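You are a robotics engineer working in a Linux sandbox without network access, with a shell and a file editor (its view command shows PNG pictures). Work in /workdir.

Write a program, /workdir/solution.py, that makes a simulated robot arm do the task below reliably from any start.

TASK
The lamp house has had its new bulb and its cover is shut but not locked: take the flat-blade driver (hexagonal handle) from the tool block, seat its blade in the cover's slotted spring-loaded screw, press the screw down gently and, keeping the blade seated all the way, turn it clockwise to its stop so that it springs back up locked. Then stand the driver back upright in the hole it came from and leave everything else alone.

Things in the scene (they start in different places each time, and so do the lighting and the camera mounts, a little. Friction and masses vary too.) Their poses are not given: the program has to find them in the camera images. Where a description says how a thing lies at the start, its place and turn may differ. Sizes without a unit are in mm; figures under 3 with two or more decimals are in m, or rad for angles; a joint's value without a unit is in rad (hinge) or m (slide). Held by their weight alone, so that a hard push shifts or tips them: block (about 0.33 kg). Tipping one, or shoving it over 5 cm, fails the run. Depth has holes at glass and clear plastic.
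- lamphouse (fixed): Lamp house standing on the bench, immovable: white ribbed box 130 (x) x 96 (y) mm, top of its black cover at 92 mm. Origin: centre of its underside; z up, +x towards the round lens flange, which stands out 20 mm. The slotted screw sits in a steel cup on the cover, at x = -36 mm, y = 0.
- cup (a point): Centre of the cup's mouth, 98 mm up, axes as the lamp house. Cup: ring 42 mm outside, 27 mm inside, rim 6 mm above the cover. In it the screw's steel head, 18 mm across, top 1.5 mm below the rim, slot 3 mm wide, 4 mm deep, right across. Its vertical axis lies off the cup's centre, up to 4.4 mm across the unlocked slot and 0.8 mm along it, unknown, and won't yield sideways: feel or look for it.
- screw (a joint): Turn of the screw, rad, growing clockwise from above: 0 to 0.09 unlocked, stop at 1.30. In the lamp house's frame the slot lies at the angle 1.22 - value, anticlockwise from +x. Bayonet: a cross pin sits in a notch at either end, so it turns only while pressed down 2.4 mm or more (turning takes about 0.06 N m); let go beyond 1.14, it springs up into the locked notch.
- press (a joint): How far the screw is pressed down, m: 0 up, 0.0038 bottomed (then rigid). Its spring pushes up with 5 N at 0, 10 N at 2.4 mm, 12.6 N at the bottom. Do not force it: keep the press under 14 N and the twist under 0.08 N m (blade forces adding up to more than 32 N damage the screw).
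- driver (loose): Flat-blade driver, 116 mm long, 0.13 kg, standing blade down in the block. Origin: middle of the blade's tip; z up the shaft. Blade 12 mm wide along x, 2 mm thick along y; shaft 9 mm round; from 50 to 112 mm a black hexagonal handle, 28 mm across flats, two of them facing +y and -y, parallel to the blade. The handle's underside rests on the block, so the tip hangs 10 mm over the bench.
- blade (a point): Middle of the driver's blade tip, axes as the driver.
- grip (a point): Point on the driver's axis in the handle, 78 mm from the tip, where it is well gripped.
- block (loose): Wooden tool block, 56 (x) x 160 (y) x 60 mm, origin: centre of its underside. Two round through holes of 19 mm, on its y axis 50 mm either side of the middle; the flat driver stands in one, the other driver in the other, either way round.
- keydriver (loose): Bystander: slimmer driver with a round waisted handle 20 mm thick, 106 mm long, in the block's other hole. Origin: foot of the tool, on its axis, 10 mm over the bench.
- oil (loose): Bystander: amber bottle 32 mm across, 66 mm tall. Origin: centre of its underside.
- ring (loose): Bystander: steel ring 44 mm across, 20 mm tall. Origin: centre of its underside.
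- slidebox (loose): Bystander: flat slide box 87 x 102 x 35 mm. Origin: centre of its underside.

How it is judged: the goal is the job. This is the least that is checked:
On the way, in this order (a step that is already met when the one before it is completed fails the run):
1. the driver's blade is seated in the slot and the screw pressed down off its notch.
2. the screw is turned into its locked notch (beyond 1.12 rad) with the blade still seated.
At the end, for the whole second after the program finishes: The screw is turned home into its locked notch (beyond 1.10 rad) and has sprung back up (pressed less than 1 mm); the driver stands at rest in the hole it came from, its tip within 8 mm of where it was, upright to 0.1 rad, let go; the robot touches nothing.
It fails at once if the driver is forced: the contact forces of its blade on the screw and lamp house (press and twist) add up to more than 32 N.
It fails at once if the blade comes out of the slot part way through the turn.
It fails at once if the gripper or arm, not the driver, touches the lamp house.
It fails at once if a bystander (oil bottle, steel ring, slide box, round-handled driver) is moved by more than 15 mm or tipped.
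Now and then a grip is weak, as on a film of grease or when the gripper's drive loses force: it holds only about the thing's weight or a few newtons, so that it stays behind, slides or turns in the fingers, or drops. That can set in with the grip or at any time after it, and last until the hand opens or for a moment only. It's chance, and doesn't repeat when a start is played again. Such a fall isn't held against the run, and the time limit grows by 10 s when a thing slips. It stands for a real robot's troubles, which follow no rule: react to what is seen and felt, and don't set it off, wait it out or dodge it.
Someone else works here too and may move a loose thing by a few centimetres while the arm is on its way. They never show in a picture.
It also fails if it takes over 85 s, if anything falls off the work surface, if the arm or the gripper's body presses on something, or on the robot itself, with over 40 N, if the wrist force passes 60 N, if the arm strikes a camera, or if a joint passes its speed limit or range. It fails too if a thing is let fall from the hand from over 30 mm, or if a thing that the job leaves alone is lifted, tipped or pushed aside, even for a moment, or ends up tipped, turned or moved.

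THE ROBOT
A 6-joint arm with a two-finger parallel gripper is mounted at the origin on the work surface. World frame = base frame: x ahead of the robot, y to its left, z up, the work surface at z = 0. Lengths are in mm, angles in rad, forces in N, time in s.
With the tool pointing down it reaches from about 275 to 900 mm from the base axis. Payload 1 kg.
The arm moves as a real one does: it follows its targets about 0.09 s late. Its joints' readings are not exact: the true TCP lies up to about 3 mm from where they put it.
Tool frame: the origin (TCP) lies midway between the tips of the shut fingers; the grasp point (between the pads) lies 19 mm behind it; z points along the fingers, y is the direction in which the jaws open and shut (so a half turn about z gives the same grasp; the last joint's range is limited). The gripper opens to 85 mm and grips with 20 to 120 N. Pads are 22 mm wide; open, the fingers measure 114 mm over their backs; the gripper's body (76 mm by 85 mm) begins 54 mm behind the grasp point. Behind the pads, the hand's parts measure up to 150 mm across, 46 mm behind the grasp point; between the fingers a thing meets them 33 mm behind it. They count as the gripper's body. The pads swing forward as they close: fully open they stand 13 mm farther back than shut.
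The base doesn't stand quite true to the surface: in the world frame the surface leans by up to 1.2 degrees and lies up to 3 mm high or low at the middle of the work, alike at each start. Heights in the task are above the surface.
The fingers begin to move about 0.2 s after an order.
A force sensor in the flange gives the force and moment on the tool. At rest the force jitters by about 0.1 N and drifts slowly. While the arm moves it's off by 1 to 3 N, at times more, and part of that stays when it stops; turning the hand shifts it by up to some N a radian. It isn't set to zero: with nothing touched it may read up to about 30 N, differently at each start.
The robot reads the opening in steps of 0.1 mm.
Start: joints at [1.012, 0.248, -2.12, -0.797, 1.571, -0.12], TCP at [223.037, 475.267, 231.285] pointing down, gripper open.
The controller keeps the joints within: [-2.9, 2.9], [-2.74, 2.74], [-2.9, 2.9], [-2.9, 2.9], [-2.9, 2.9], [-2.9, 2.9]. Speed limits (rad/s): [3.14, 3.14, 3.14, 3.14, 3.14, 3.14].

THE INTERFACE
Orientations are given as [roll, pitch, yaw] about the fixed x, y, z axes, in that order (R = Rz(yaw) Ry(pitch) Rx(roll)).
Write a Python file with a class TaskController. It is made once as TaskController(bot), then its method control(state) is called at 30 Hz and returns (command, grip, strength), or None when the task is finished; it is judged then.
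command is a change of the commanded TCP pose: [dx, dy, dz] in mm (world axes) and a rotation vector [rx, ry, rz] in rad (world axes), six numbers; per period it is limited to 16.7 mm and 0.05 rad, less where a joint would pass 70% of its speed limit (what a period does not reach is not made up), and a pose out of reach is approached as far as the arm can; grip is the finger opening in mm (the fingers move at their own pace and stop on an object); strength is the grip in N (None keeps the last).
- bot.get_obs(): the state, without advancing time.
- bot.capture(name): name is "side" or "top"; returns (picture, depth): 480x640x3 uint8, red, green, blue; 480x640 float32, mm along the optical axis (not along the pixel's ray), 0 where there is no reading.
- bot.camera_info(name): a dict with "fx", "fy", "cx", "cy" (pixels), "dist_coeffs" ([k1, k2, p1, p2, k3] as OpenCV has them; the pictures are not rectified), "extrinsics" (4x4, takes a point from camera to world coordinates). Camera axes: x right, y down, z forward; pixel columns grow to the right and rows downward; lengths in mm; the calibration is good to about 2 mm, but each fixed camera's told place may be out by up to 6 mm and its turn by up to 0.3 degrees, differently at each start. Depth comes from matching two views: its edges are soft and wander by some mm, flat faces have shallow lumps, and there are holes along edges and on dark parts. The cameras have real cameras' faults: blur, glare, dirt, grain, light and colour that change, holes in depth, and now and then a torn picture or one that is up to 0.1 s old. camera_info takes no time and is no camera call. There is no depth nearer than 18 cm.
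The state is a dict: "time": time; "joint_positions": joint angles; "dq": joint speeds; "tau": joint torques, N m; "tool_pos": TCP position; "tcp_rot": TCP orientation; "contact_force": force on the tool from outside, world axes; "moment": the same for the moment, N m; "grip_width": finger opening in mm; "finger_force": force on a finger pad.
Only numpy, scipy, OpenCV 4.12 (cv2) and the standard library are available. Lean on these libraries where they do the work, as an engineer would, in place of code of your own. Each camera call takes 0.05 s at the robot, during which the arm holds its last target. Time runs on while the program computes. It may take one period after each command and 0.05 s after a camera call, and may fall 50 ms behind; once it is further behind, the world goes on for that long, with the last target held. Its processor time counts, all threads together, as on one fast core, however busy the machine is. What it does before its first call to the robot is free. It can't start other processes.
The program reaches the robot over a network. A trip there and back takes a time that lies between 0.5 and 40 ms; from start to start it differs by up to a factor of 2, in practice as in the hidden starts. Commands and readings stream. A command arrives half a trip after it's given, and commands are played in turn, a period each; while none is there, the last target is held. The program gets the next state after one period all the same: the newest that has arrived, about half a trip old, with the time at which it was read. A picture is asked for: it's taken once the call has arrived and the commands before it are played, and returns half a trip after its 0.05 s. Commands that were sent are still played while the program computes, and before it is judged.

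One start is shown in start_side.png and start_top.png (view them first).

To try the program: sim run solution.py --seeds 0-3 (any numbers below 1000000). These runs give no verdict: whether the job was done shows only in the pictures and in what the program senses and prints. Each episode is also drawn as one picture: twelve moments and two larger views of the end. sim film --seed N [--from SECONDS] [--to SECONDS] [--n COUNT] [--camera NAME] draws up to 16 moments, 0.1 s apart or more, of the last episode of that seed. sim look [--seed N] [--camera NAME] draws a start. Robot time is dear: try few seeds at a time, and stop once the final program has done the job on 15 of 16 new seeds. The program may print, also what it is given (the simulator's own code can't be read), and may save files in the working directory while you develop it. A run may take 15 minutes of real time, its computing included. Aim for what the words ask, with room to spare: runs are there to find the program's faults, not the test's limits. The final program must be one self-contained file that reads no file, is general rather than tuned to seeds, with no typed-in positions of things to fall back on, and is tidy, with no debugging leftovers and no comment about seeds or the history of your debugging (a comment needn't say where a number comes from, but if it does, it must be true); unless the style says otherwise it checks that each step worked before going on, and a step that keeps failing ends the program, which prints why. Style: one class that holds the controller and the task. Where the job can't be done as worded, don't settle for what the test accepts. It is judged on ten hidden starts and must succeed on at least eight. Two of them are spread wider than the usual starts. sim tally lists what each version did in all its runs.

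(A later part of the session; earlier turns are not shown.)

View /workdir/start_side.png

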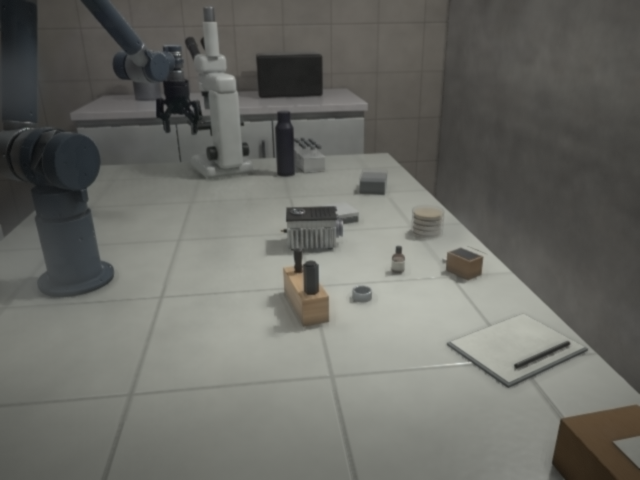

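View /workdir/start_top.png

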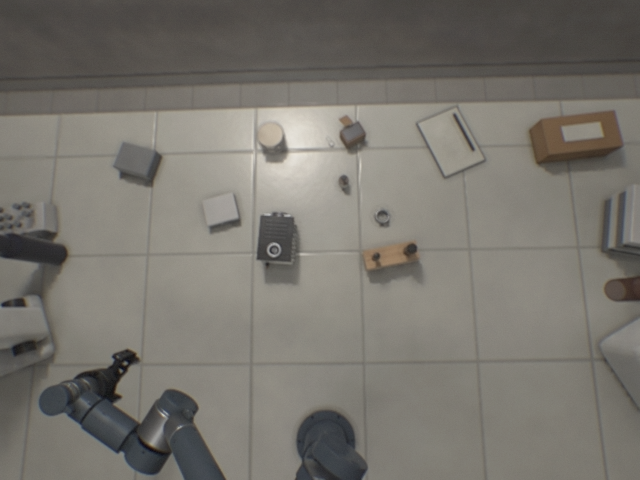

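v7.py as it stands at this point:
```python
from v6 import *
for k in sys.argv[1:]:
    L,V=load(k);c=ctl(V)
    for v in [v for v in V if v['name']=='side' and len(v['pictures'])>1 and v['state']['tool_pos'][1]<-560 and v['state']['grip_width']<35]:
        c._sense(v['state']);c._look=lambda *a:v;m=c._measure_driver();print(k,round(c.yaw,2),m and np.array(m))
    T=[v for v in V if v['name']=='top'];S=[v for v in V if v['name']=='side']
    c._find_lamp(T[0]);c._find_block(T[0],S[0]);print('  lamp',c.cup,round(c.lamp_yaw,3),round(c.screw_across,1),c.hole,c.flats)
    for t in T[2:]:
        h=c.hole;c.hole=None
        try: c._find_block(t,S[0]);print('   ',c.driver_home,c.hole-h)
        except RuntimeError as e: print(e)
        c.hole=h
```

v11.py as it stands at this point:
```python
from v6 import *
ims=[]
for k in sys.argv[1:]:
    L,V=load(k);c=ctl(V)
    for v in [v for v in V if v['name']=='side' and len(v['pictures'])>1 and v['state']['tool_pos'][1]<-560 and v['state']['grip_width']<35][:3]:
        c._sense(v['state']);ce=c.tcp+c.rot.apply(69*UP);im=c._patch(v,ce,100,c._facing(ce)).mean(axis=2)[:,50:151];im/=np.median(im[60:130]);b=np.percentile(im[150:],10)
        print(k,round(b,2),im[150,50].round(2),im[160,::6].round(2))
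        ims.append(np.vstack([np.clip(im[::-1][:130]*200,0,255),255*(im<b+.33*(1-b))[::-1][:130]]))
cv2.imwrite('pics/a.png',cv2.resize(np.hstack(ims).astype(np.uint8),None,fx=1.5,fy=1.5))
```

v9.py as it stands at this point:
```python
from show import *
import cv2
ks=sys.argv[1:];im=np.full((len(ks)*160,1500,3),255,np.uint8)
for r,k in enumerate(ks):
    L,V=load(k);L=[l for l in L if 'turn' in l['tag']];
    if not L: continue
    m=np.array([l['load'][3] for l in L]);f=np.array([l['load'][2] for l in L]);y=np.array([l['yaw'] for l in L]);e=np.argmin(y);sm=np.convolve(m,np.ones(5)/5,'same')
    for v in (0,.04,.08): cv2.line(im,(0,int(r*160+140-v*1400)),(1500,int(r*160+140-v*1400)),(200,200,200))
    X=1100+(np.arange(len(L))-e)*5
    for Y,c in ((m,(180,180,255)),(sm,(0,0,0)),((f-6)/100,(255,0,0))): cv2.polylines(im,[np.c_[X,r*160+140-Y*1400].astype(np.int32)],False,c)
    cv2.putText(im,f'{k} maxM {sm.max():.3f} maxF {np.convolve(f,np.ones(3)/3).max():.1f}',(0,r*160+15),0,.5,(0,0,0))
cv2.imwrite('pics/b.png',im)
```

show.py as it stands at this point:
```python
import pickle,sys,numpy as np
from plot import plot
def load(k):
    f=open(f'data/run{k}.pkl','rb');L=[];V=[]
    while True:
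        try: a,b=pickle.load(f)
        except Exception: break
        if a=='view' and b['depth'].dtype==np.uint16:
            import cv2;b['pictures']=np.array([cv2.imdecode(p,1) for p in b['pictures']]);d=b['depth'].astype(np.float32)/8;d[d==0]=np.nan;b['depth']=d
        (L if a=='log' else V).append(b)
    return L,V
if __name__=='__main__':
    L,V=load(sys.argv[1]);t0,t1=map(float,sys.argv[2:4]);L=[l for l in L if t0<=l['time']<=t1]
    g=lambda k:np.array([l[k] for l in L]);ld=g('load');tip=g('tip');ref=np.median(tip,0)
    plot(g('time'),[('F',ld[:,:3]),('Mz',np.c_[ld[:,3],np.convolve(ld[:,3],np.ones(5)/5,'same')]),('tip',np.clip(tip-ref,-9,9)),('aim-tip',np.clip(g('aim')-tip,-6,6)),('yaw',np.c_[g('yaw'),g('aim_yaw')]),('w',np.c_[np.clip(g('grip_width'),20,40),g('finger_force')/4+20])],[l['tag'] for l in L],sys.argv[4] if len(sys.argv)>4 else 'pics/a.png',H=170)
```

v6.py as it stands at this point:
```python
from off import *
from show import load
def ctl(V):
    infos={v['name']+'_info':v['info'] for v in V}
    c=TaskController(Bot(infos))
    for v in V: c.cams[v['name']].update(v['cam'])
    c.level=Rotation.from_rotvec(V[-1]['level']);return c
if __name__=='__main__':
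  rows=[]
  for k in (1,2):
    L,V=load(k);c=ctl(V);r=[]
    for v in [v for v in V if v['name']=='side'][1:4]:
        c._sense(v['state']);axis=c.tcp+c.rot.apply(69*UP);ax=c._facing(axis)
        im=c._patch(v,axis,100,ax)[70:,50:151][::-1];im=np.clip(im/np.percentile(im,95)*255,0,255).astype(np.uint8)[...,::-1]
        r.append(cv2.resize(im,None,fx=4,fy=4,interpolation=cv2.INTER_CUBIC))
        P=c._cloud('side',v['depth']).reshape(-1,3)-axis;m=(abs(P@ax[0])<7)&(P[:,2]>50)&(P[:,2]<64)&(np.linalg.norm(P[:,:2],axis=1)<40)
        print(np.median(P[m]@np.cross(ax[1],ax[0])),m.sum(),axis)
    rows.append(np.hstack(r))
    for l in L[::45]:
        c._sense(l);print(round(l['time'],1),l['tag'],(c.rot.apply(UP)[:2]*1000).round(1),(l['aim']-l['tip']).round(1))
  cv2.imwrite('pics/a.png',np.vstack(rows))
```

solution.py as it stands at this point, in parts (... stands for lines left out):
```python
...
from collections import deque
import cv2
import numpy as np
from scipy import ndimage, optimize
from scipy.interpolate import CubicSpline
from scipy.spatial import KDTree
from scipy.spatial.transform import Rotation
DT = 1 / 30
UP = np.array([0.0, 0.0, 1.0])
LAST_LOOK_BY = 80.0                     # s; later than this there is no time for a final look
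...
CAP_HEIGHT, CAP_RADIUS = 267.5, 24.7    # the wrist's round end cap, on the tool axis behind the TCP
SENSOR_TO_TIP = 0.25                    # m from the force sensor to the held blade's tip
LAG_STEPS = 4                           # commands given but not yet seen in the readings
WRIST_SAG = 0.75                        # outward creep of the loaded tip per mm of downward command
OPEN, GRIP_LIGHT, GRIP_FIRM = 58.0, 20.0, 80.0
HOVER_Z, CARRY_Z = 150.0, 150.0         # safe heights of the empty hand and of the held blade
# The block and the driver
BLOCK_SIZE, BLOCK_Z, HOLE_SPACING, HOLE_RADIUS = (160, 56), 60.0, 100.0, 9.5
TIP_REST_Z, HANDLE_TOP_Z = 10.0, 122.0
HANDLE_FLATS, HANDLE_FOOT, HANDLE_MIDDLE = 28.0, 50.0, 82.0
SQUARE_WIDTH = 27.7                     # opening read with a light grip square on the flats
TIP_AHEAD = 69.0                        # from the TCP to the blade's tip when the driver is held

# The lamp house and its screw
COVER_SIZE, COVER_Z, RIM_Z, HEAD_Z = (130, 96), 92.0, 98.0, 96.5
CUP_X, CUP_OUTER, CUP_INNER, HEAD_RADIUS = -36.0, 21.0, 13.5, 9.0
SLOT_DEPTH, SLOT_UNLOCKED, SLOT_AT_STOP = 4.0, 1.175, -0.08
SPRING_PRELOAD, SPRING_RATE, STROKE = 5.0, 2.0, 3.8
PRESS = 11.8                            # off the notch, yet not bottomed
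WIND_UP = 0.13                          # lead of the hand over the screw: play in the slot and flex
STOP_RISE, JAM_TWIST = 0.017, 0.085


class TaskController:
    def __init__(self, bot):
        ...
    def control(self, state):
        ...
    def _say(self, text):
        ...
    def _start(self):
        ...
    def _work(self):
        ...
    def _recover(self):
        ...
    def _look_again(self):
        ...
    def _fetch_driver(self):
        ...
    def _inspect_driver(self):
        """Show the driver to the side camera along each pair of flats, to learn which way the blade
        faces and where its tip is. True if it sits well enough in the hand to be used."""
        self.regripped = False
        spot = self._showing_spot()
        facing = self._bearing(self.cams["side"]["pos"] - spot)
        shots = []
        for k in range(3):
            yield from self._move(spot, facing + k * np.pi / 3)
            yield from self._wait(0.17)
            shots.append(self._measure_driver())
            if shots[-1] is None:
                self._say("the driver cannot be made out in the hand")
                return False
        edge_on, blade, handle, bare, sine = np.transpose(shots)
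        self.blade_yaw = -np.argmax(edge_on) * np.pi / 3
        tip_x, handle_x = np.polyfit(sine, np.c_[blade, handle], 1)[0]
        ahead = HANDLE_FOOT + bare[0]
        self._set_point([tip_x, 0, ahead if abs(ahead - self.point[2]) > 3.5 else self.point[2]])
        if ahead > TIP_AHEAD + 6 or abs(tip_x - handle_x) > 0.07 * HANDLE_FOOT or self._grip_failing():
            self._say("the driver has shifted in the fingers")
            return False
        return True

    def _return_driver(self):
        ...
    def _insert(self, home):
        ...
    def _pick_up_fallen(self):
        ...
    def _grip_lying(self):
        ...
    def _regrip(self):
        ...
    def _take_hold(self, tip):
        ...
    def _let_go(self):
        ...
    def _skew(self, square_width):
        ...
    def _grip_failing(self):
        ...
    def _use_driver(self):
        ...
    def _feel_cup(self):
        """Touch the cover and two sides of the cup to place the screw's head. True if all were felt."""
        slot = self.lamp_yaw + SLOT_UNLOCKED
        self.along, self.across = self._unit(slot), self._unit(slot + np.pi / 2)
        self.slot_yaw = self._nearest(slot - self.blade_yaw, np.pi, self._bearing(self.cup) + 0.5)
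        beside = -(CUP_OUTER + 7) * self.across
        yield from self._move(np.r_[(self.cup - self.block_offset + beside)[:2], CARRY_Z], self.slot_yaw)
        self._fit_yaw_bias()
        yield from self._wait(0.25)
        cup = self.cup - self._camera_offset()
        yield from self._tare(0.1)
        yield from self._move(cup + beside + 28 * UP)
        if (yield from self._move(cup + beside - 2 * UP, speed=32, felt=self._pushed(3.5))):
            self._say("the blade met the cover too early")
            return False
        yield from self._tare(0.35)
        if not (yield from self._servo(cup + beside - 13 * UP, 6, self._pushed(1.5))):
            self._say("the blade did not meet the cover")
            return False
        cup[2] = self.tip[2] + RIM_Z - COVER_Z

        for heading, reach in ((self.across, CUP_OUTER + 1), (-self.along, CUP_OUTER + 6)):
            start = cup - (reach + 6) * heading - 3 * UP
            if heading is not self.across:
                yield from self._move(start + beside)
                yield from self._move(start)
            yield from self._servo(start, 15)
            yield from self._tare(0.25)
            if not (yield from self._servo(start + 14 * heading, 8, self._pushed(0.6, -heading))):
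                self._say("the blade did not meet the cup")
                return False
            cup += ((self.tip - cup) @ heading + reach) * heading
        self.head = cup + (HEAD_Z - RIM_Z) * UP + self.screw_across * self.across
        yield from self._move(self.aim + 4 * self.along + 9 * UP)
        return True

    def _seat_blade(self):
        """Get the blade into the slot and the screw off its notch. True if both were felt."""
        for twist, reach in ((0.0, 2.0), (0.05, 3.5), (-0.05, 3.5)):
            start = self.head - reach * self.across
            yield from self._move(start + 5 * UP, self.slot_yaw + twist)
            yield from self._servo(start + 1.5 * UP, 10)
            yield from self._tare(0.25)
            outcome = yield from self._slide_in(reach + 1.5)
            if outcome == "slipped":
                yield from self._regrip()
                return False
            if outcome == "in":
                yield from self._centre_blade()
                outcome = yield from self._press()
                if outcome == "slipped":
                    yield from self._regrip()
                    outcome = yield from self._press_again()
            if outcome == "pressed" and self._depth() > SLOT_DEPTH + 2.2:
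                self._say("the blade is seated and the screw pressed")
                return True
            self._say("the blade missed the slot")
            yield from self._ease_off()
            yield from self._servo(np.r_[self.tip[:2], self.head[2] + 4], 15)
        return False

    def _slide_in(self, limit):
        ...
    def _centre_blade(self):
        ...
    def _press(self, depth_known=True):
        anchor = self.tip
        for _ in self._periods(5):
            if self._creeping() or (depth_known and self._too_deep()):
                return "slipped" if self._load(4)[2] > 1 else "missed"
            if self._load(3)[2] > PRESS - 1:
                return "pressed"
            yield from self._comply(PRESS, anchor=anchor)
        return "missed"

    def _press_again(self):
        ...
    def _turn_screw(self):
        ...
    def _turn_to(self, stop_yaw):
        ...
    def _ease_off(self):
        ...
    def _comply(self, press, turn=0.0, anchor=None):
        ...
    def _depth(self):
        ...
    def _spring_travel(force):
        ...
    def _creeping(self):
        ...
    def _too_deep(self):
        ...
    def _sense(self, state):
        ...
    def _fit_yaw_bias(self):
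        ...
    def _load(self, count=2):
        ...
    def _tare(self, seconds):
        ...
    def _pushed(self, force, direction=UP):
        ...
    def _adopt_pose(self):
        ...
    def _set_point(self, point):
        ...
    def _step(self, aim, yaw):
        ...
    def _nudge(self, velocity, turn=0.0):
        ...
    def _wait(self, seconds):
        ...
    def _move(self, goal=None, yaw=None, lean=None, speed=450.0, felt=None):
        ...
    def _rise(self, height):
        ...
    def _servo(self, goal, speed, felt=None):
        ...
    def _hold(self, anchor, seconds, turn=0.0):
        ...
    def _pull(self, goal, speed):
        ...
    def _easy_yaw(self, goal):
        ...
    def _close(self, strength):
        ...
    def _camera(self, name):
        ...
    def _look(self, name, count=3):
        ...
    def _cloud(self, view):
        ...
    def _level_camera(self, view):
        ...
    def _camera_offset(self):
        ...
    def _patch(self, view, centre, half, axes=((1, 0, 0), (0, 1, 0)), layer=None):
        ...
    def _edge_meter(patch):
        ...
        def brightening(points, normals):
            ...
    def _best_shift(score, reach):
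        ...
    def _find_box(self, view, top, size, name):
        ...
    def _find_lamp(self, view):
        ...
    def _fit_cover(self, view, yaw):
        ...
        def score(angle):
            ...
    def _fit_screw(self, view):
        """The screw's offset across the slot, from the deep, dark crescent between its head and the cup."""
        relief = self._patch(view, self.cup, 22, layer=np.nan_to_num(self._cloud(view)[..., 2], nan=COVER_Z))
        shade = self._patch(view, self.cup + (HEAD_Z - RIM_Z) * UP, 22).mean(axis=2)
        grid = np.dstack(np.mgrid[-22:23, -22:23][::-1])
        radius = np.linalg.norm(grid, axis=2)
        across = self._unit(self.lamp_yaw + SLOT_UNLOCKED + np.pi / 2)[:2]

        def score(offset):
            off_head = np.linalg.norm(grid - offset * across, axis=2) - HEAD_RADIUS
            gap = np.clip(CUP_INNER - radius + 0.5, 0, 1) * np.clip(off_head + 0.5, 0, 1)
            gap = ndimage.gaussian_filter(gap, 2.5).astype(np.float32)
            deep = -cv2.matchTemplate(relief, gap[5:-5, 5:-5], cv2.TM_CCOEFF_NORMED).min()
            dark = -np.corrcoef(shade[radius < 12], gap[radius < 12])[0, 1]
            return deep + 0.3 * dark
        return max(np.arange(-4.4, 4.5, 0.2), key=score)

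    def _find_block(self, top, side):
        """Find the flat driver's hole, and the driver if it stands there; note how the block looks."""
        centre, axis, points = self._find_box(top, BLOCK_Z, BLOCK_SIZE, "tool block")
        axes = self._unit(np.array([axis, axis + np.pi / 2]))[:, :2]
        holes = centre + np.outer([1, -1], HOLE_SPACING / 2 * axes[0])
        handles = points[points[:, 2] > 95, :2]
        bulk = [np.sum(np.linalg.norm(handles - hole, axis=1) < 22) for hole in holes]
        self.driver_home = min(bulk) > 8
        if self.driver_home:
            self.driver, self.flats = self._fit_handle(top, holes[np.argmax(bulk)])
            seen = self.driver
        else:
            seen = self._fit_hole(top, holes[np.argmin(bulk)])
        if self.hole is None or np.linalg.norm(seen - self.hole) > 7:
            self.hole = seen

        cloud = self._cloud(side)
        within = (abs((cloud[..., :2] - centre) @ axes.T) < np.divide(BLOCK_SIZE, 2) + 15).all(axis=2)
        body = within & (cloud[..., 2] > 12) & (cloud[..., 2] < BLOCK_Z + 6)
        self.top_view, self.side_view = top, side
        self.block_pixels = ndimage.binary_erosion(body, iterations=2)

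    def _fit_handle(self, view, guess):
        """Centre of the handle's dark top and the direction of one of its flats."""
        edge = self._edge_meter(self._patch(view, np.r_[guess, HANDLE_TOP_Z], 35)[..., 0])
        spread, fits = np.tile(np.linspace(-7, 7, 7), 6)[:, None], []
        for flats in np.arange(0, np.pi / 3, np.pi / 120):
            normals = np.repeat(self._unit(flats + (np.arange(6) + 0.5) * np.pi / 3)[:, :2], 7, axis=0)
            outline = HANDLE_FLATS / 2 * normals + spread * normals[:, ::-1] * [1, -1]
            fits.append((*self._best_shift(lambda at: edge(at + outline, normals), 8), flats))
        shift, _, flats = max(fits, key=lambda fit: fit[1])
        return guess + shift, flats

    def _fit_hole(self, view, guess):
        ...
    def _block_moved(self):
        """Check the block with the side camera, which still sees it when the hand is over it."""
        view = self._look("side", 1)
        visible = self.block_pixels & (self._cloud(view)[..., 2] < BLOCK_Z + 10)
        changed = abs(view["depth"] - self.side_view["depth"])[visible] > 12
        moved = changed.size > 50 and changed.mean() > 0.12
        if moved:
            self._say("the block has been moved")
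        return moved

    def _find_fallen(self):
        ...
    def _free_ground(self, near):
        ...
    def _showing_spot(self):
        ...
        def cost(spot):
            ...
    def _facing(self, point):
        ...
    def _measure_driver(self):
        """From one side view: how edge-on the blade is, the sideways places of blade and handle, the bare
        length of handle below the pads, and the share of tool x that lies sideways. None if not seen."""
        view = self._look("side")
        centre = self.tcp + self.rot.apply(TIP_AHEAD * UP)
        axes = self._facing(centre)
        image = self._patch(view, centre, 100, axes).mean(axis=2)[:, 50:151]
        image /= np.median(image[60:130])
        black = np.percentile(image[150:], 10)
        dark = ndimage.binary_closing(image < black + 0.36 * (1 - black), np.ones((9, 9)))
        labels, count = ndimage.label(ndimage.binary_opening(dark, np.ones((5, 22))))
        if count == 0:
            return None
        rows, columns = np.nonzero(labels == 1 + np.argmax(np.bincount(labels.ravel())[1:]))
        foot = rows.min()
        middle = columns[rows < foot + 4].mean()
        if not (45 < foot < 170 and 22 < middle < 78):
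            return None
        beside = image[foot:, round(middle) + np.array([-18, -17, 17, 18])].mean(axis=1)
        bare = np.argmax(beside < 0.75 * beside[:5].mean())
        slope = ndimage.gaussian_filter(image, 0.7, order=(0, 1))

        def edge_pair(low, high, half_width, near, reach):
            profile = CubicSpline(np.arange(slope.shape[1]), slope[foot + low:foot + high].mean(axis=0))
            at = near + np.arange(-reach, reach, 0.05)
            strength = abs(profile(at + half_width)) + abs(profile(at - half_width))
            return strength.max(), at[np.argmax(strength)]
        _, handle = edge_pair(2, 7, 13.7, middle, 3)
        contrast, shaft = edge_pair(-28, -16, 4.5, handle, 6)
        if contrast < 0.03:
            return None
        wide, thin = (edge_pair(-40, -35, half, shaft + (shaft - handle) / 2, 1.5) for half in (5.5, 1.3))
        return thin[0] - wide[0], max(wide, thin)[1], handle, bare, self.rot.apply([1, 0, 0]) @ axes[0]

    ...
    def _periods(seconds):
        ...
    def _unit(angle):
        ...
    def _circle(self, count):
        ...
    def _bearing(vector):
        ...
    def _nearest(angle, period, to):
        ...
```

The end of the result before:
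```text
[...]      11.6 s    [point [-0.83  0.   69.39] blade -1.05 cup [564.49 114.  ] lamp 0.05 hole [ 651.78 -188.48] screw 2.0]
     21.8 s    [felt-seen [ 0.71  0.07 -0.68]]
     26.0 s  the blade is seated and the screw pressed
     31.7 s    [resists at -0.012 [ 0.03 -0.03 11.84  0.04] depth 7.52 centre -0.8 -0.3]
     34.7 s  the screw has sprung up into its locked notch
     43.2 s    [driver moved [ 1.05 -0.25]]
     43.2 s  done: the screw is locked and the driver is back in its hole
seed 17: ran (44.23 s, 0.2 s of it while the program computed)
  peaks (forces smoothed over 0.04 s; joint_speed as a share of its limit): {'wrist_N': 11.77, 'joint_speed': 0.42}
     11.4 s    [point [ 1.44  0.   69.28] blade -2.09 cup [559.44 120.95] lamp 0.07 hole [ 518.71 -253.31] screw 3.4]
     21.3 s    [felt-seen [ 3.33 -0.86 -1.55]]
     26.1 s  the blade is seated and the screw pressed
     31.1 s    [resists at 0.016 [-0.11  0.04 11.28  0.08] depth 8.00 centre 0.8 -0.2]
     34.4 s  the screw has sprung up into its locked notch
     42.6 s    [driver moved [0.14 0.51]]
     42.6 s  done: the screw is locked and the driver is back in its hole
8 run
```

```bash
cd /workdir; python3 v7.py 10 11 12 13 14 15 16 17 | grep -v "^ " | awk 'NR%3==1'; python3 v11.py 12 10 14 16 >/dev/null; python3 v9.py 10 11 12 13 14 15 16 17; python3 - <<'E'
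from show import *
for k in range(8,18):
    L,V=load(k);H=[l for l in L if l['opening']==0 and 'fetch' not in l['tag']]
    C=[l for l in L if l['tag'].startswith(('seat','turn'))];ld=np.array([l['load'] for l in C]);sm=np.array([np.convolve(c,np.ones(3)/3,'same') for c in ld.T]).T
    print(k,'ff',round(min(l['finger_force'] for l in H),1),'w',np.ptp([l['grip_width'] for l in H]).round(2),'Fz',sm[:,2].max().round(1),'lat',np.hypot(*sm[:,:2].T).max().round(1),'sum',(abs(sm[:,2])+np.maximum(np.hypot(*sm[:,:2].T),abs(sm[:,3])/.006)).max().round(1),'q6',np.abs([l['joint_positions'][5] for l in L]).max().round(2))
E
```

View /workdir/pics/a.png

View /workdir/pics/b.png

```text
10 -1.4 [-0.19 52.85 53.12 20.   -0.  ]
11 -1.52 [ 0.04 52.72 52.35 19.   -0.  ]
12 -1.56 [-0.1  48.24 47.94 23.   -0.  ]
13 -1.76 [-0.29 48.97 49.45 20.   -0.  ]
14 -1.68 [ 0.1  49.47 49.65 20.   -0.  ]
15 -1.39 [-0.23 52.68 52.68 21.   -0.  ]
16 -1.72 [-0.09 52.25 52.3  20.    0.  ]
17 -1.51 [-0.31 50.57 50.47 21.   -0.  ]
8 ff 78.8 w 0.0 Fz 13.5 lat 4.9 sum 23.9 q6 1.15
9 ff 78.6 w 0.0 Fz 12.9 lat 6.1 sum 25.8 q6 1.79
10 ff 78.6 w 0.0 Fz 13.0 lat 2.0 sum 24.7 q6 1.81
11 ff 78.6 w 0.0 Fz 12.7 lat 3.3 sum 23.6 q6 1.62
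12 ff 78.6 w 0.0 Fz 13.1 lat 3.4 sum 23.4 q6 1.65
13 ff 78.7 w 0.0 Fz 13.4 lat 3.7 sum 24.8 q6 1.56
14 ff 78.6 w 0.0 Fz 14.5 lat 6.2 sum 24.2 q6 1.64
15 ff 78.6 w 0.0 Fz 13.9 lat 1.9 sum 21.7 q6 1.83
16 ff 78.6 w 0.0 Fz 13.1 lat 3.8 sum 19.9 q6 2.2
17 ff 78.6 w 0.0 Fz 13.0 lat 3.4 sum 25.5 q6 1.61
```

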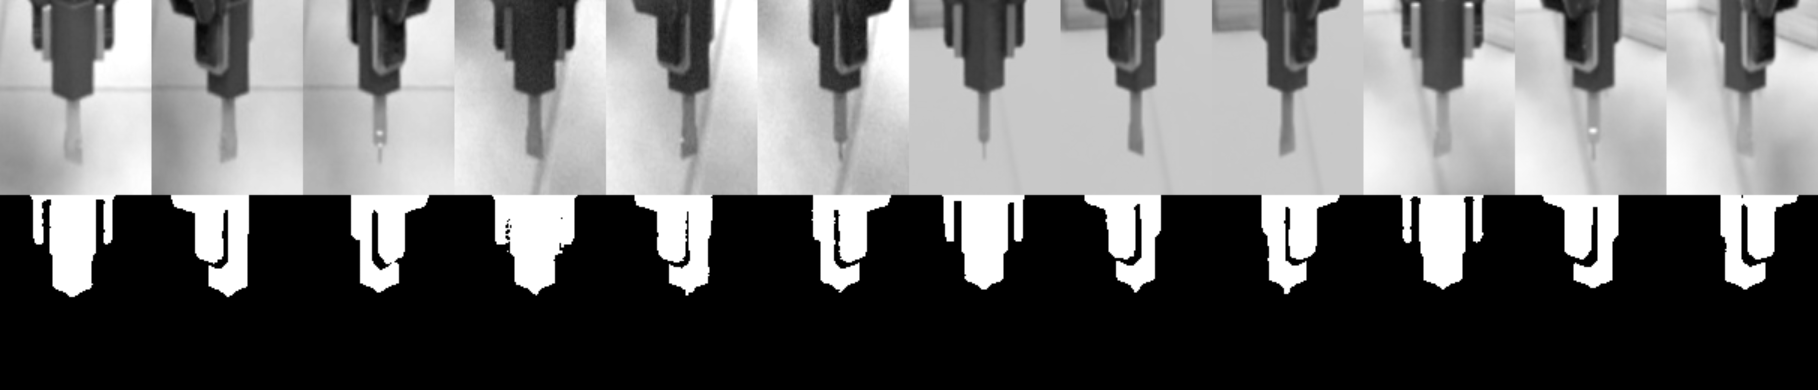

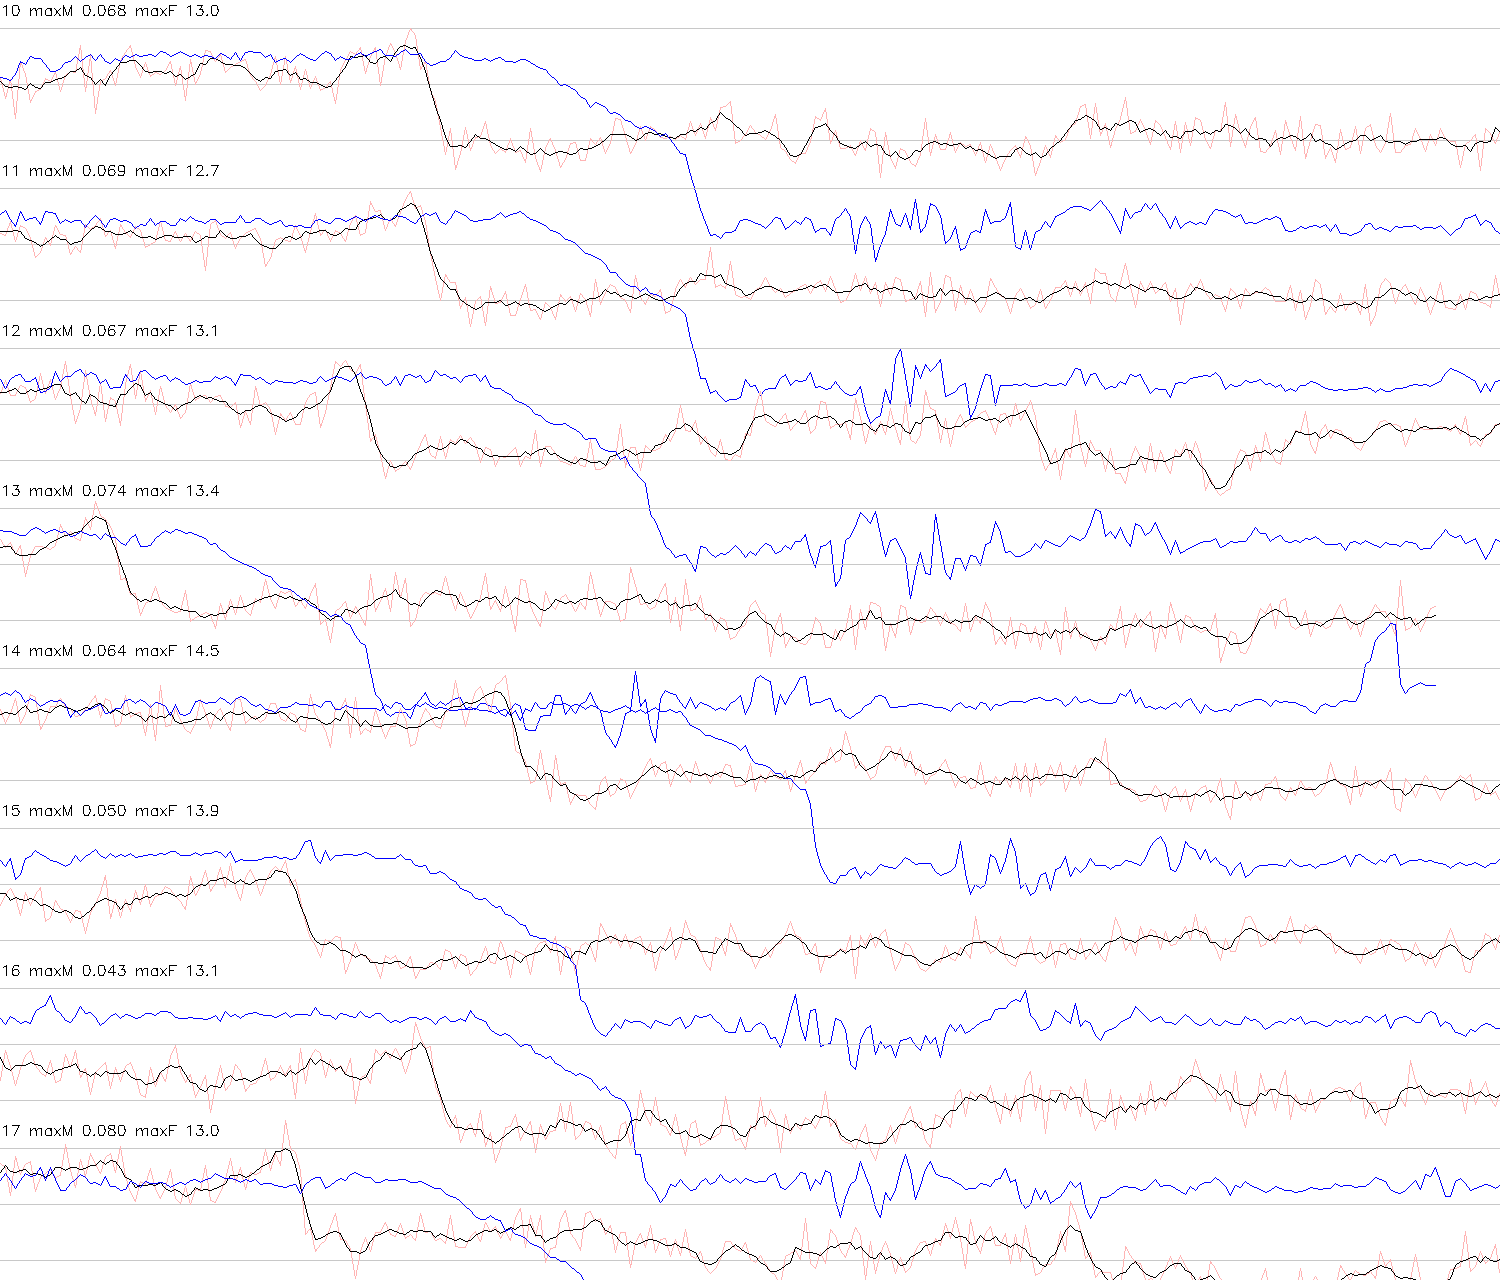

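```bash
cd /workdir; python3 show.py 14 23 35 pics/a.png; python3 - <<'E'
s=open('solution.py').read()
def rep(a,b):
    global s
    assert a in s,a
    s=s.replace(a,b)
def between(a,b,new):
    global s
    i=s.index(a);j=s.index(b,i);s=s[:i]+new+s[j:]
rep("PRESS = 11.8 ","PRESS = 11.3 ")
rep("> PRESS - 1:","> PRESS - 0.7:")
between("        beside = image[foot:","        slope = ndimage.gaussian_filter(image, 0.7",'''        beside = image[foot:, round(middle) + np.array([-24, -23, 23, 24])].mean(axis=1)
        ahead = FINGER_TO_TIP + np.argmax(beside < (beside[:5].mean() + black) / 2)
''')
rep("22 < middle < 78","25 < middle < 75")
rep('''        if contrast < 0.03:
            return None
''','''        if contrast < 0.04:
            shaft = handle
''')
rep("max(wide, thin)[1], handle, bare,","max(wide, thin)[1], handle, ahead,")
rep('''the sideways places of blade and handle, the bare
        length of handle below the pads, and the share of tool x that lies sideways. None if not seen."""''','''the sideways places of blade and handle, how far
        the tip is ahead of the TCP, and the share of tool x that lies sideways. None if not seen."""''')
rep('''        edge_on, blade, handle, bare, sine''','''        edge_on, blade, handle, (ahead, *_), sine''')
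rep("        ahead = HANDLE_FOOT + bare[0]\n","")
rep("> 3.5 else self.point[2]","> 4 else self.point[2]")
rep("ahead > TIP_AHEAD + 6","ahead > TIP_AHEAD + 7")
rep("\n# The lamp house and","FINGER_TO_TIP = 42.0\n\n# The lamp house and")
rep('''        if (yield from self._move(cup + beside - 2 * UP, speed=32, felt=self._pushed(3.5))):
            self._say("the blade met the cover too early")
            return False
''','''        if (yield from self._move(cup + beside - 2 * UP, speed=32, felt=self._pushed(3.5))):
            if self.tip[2] > cup[2] + 2:
                self._say("the blade met the cover too early")
                return False
            yield from self._servo(self.tip + 4 * UP, 20)
''')
rep("self._slide_in(reach + 1.5)","self._slide_in(5.0)")
rep('''        return max(np.arange(-4.4, 4.5, 0.2), key=score)''','''        # The crescent overstates the offset a little.
        return 0.8 * max(np.arange(-4.4, 4.5, 0.2), key=score)''')
between("        cloud = self._cloud(side)\n","    def _fit_handle",'''        self.top_view, self.side_view, self.block_frame = top, side, (centre, axes)

''')
rep("and the driver if it stands there; note how the block looks.","and the driver if it stands there. Keeps both views.")
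between("        visible = self.block_pixels","        if moved:",'''        centre, axes = self.block_frame
        block, comparable = False, True
        for cloud in map(self._cloud, (self.side_view, view)):
            near = (abs((cloud[..., :2] - centre) @ axes.T) < np.divide(BLOCK_SIZE, 2) + 35).all(axis=2)
            block = block | (near & (cloud[..., 2] > 22))
            comparable = comparable & (cloud[..., 2] < BLOCK_Z + 8)
        block &= comparable
        changed = block & (abs(view["depth"] - self.side_view["depth"]) > 11)
        moved = ndimage.binary_opening(changed, np.ones((3, 3))).sum() > 20 + 0.03 * block.sum()
''')
open('solution.py','w').write(s)
E
cat > v12.py <<'E'
from v6 import *
import solution,time
for k in range(8,18):
    L,V=load(k);c=ctl(V);c._say=lambda t:0;c._sense(L[0])
    T=[v for v in V if v['name']=='top'];S=[v for v in V if v['name']=='side']
    v=[v for v in S if len(v['pictures'])>1 and v['state']['tool_pos'][1]<-560][0];c._sense(v['state']);c._look=lambda *a:v;print(k,'ahead',c._measure_driver()[3],end=' ')
    c._find_block(T[0],S[0])
    for v in [v for v in S if len(v['pictures'])==1]:
        c._look=lambda *a:v;t=time.time();r=[int(c._block_moved())];t=time.time()-t
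        for sh in (3,5,8):
            w=dict(v,depth=np.roll(v['depth'],sh,1));c._look=lambda *a:w;r.append(int(c._block_moved()))
        w=dict(v,depth=np.roll(v['depth'],3,0)-18);c._look=lambda *a:w;r.append(int(c._block_moved()))
        print(r,end=' ')
    print(round(t,3))
E
python3 v12.py
```

View /workdir/pics/a.png

```text
8 ahead 68.0 [0, 1, 1, 1, 1] [0, 1, 1, 1, 1] [0, 1, 1, 1, 1] 0.038
9 ahead 71.0 [0, 1, 1, 1, 1] [0, 1, 1, 1, 1] [0, 1, 1, 1, 1] 0.034
10 ahead 68.0 [0, 1, 1, 1, 1] [0, 1, 1, 1, 1] [0, 1, 1, 1, 1] 0.031
11 ahead 68.0 [0, 1, 1, 1, 1] [0, 1, 1, 1, 1] [0, 1, 1, 1, 1] 0.032
12 ahead 72.0 [0, 1, 1, 1, 1] [0, 1, 1, 1, 1] [0, 1, 1, 1, 1] 0.034
13 ahead 69.0 [0, 1, 1, 1, 1] [0, 1, 1, 1, 1] [0, 1, 1, 1, 1] 0.031
14 ahead 69.0 [0, 1, 1, 1, 1] [0, 0, 1, 1, 1] [0, 1, 1, 1, 1] 0.028
15 ahead 70.0 [0, 1, 1, 1, 1] [0, 1, 1, 1, 1] [0, 1, 1, 1, 1] 0.03
16 ahead 68.0 [0, 1, 1, 1, 1] [0, 1, 1, 1, 1] [0, 1, 1, 1, 1] 0.03
17 ahead 71.0 [0, 1, 1, 1, 1] [0, 1, 1, 1, 1] [0, 1, 1, 1, 1] 0.03
```

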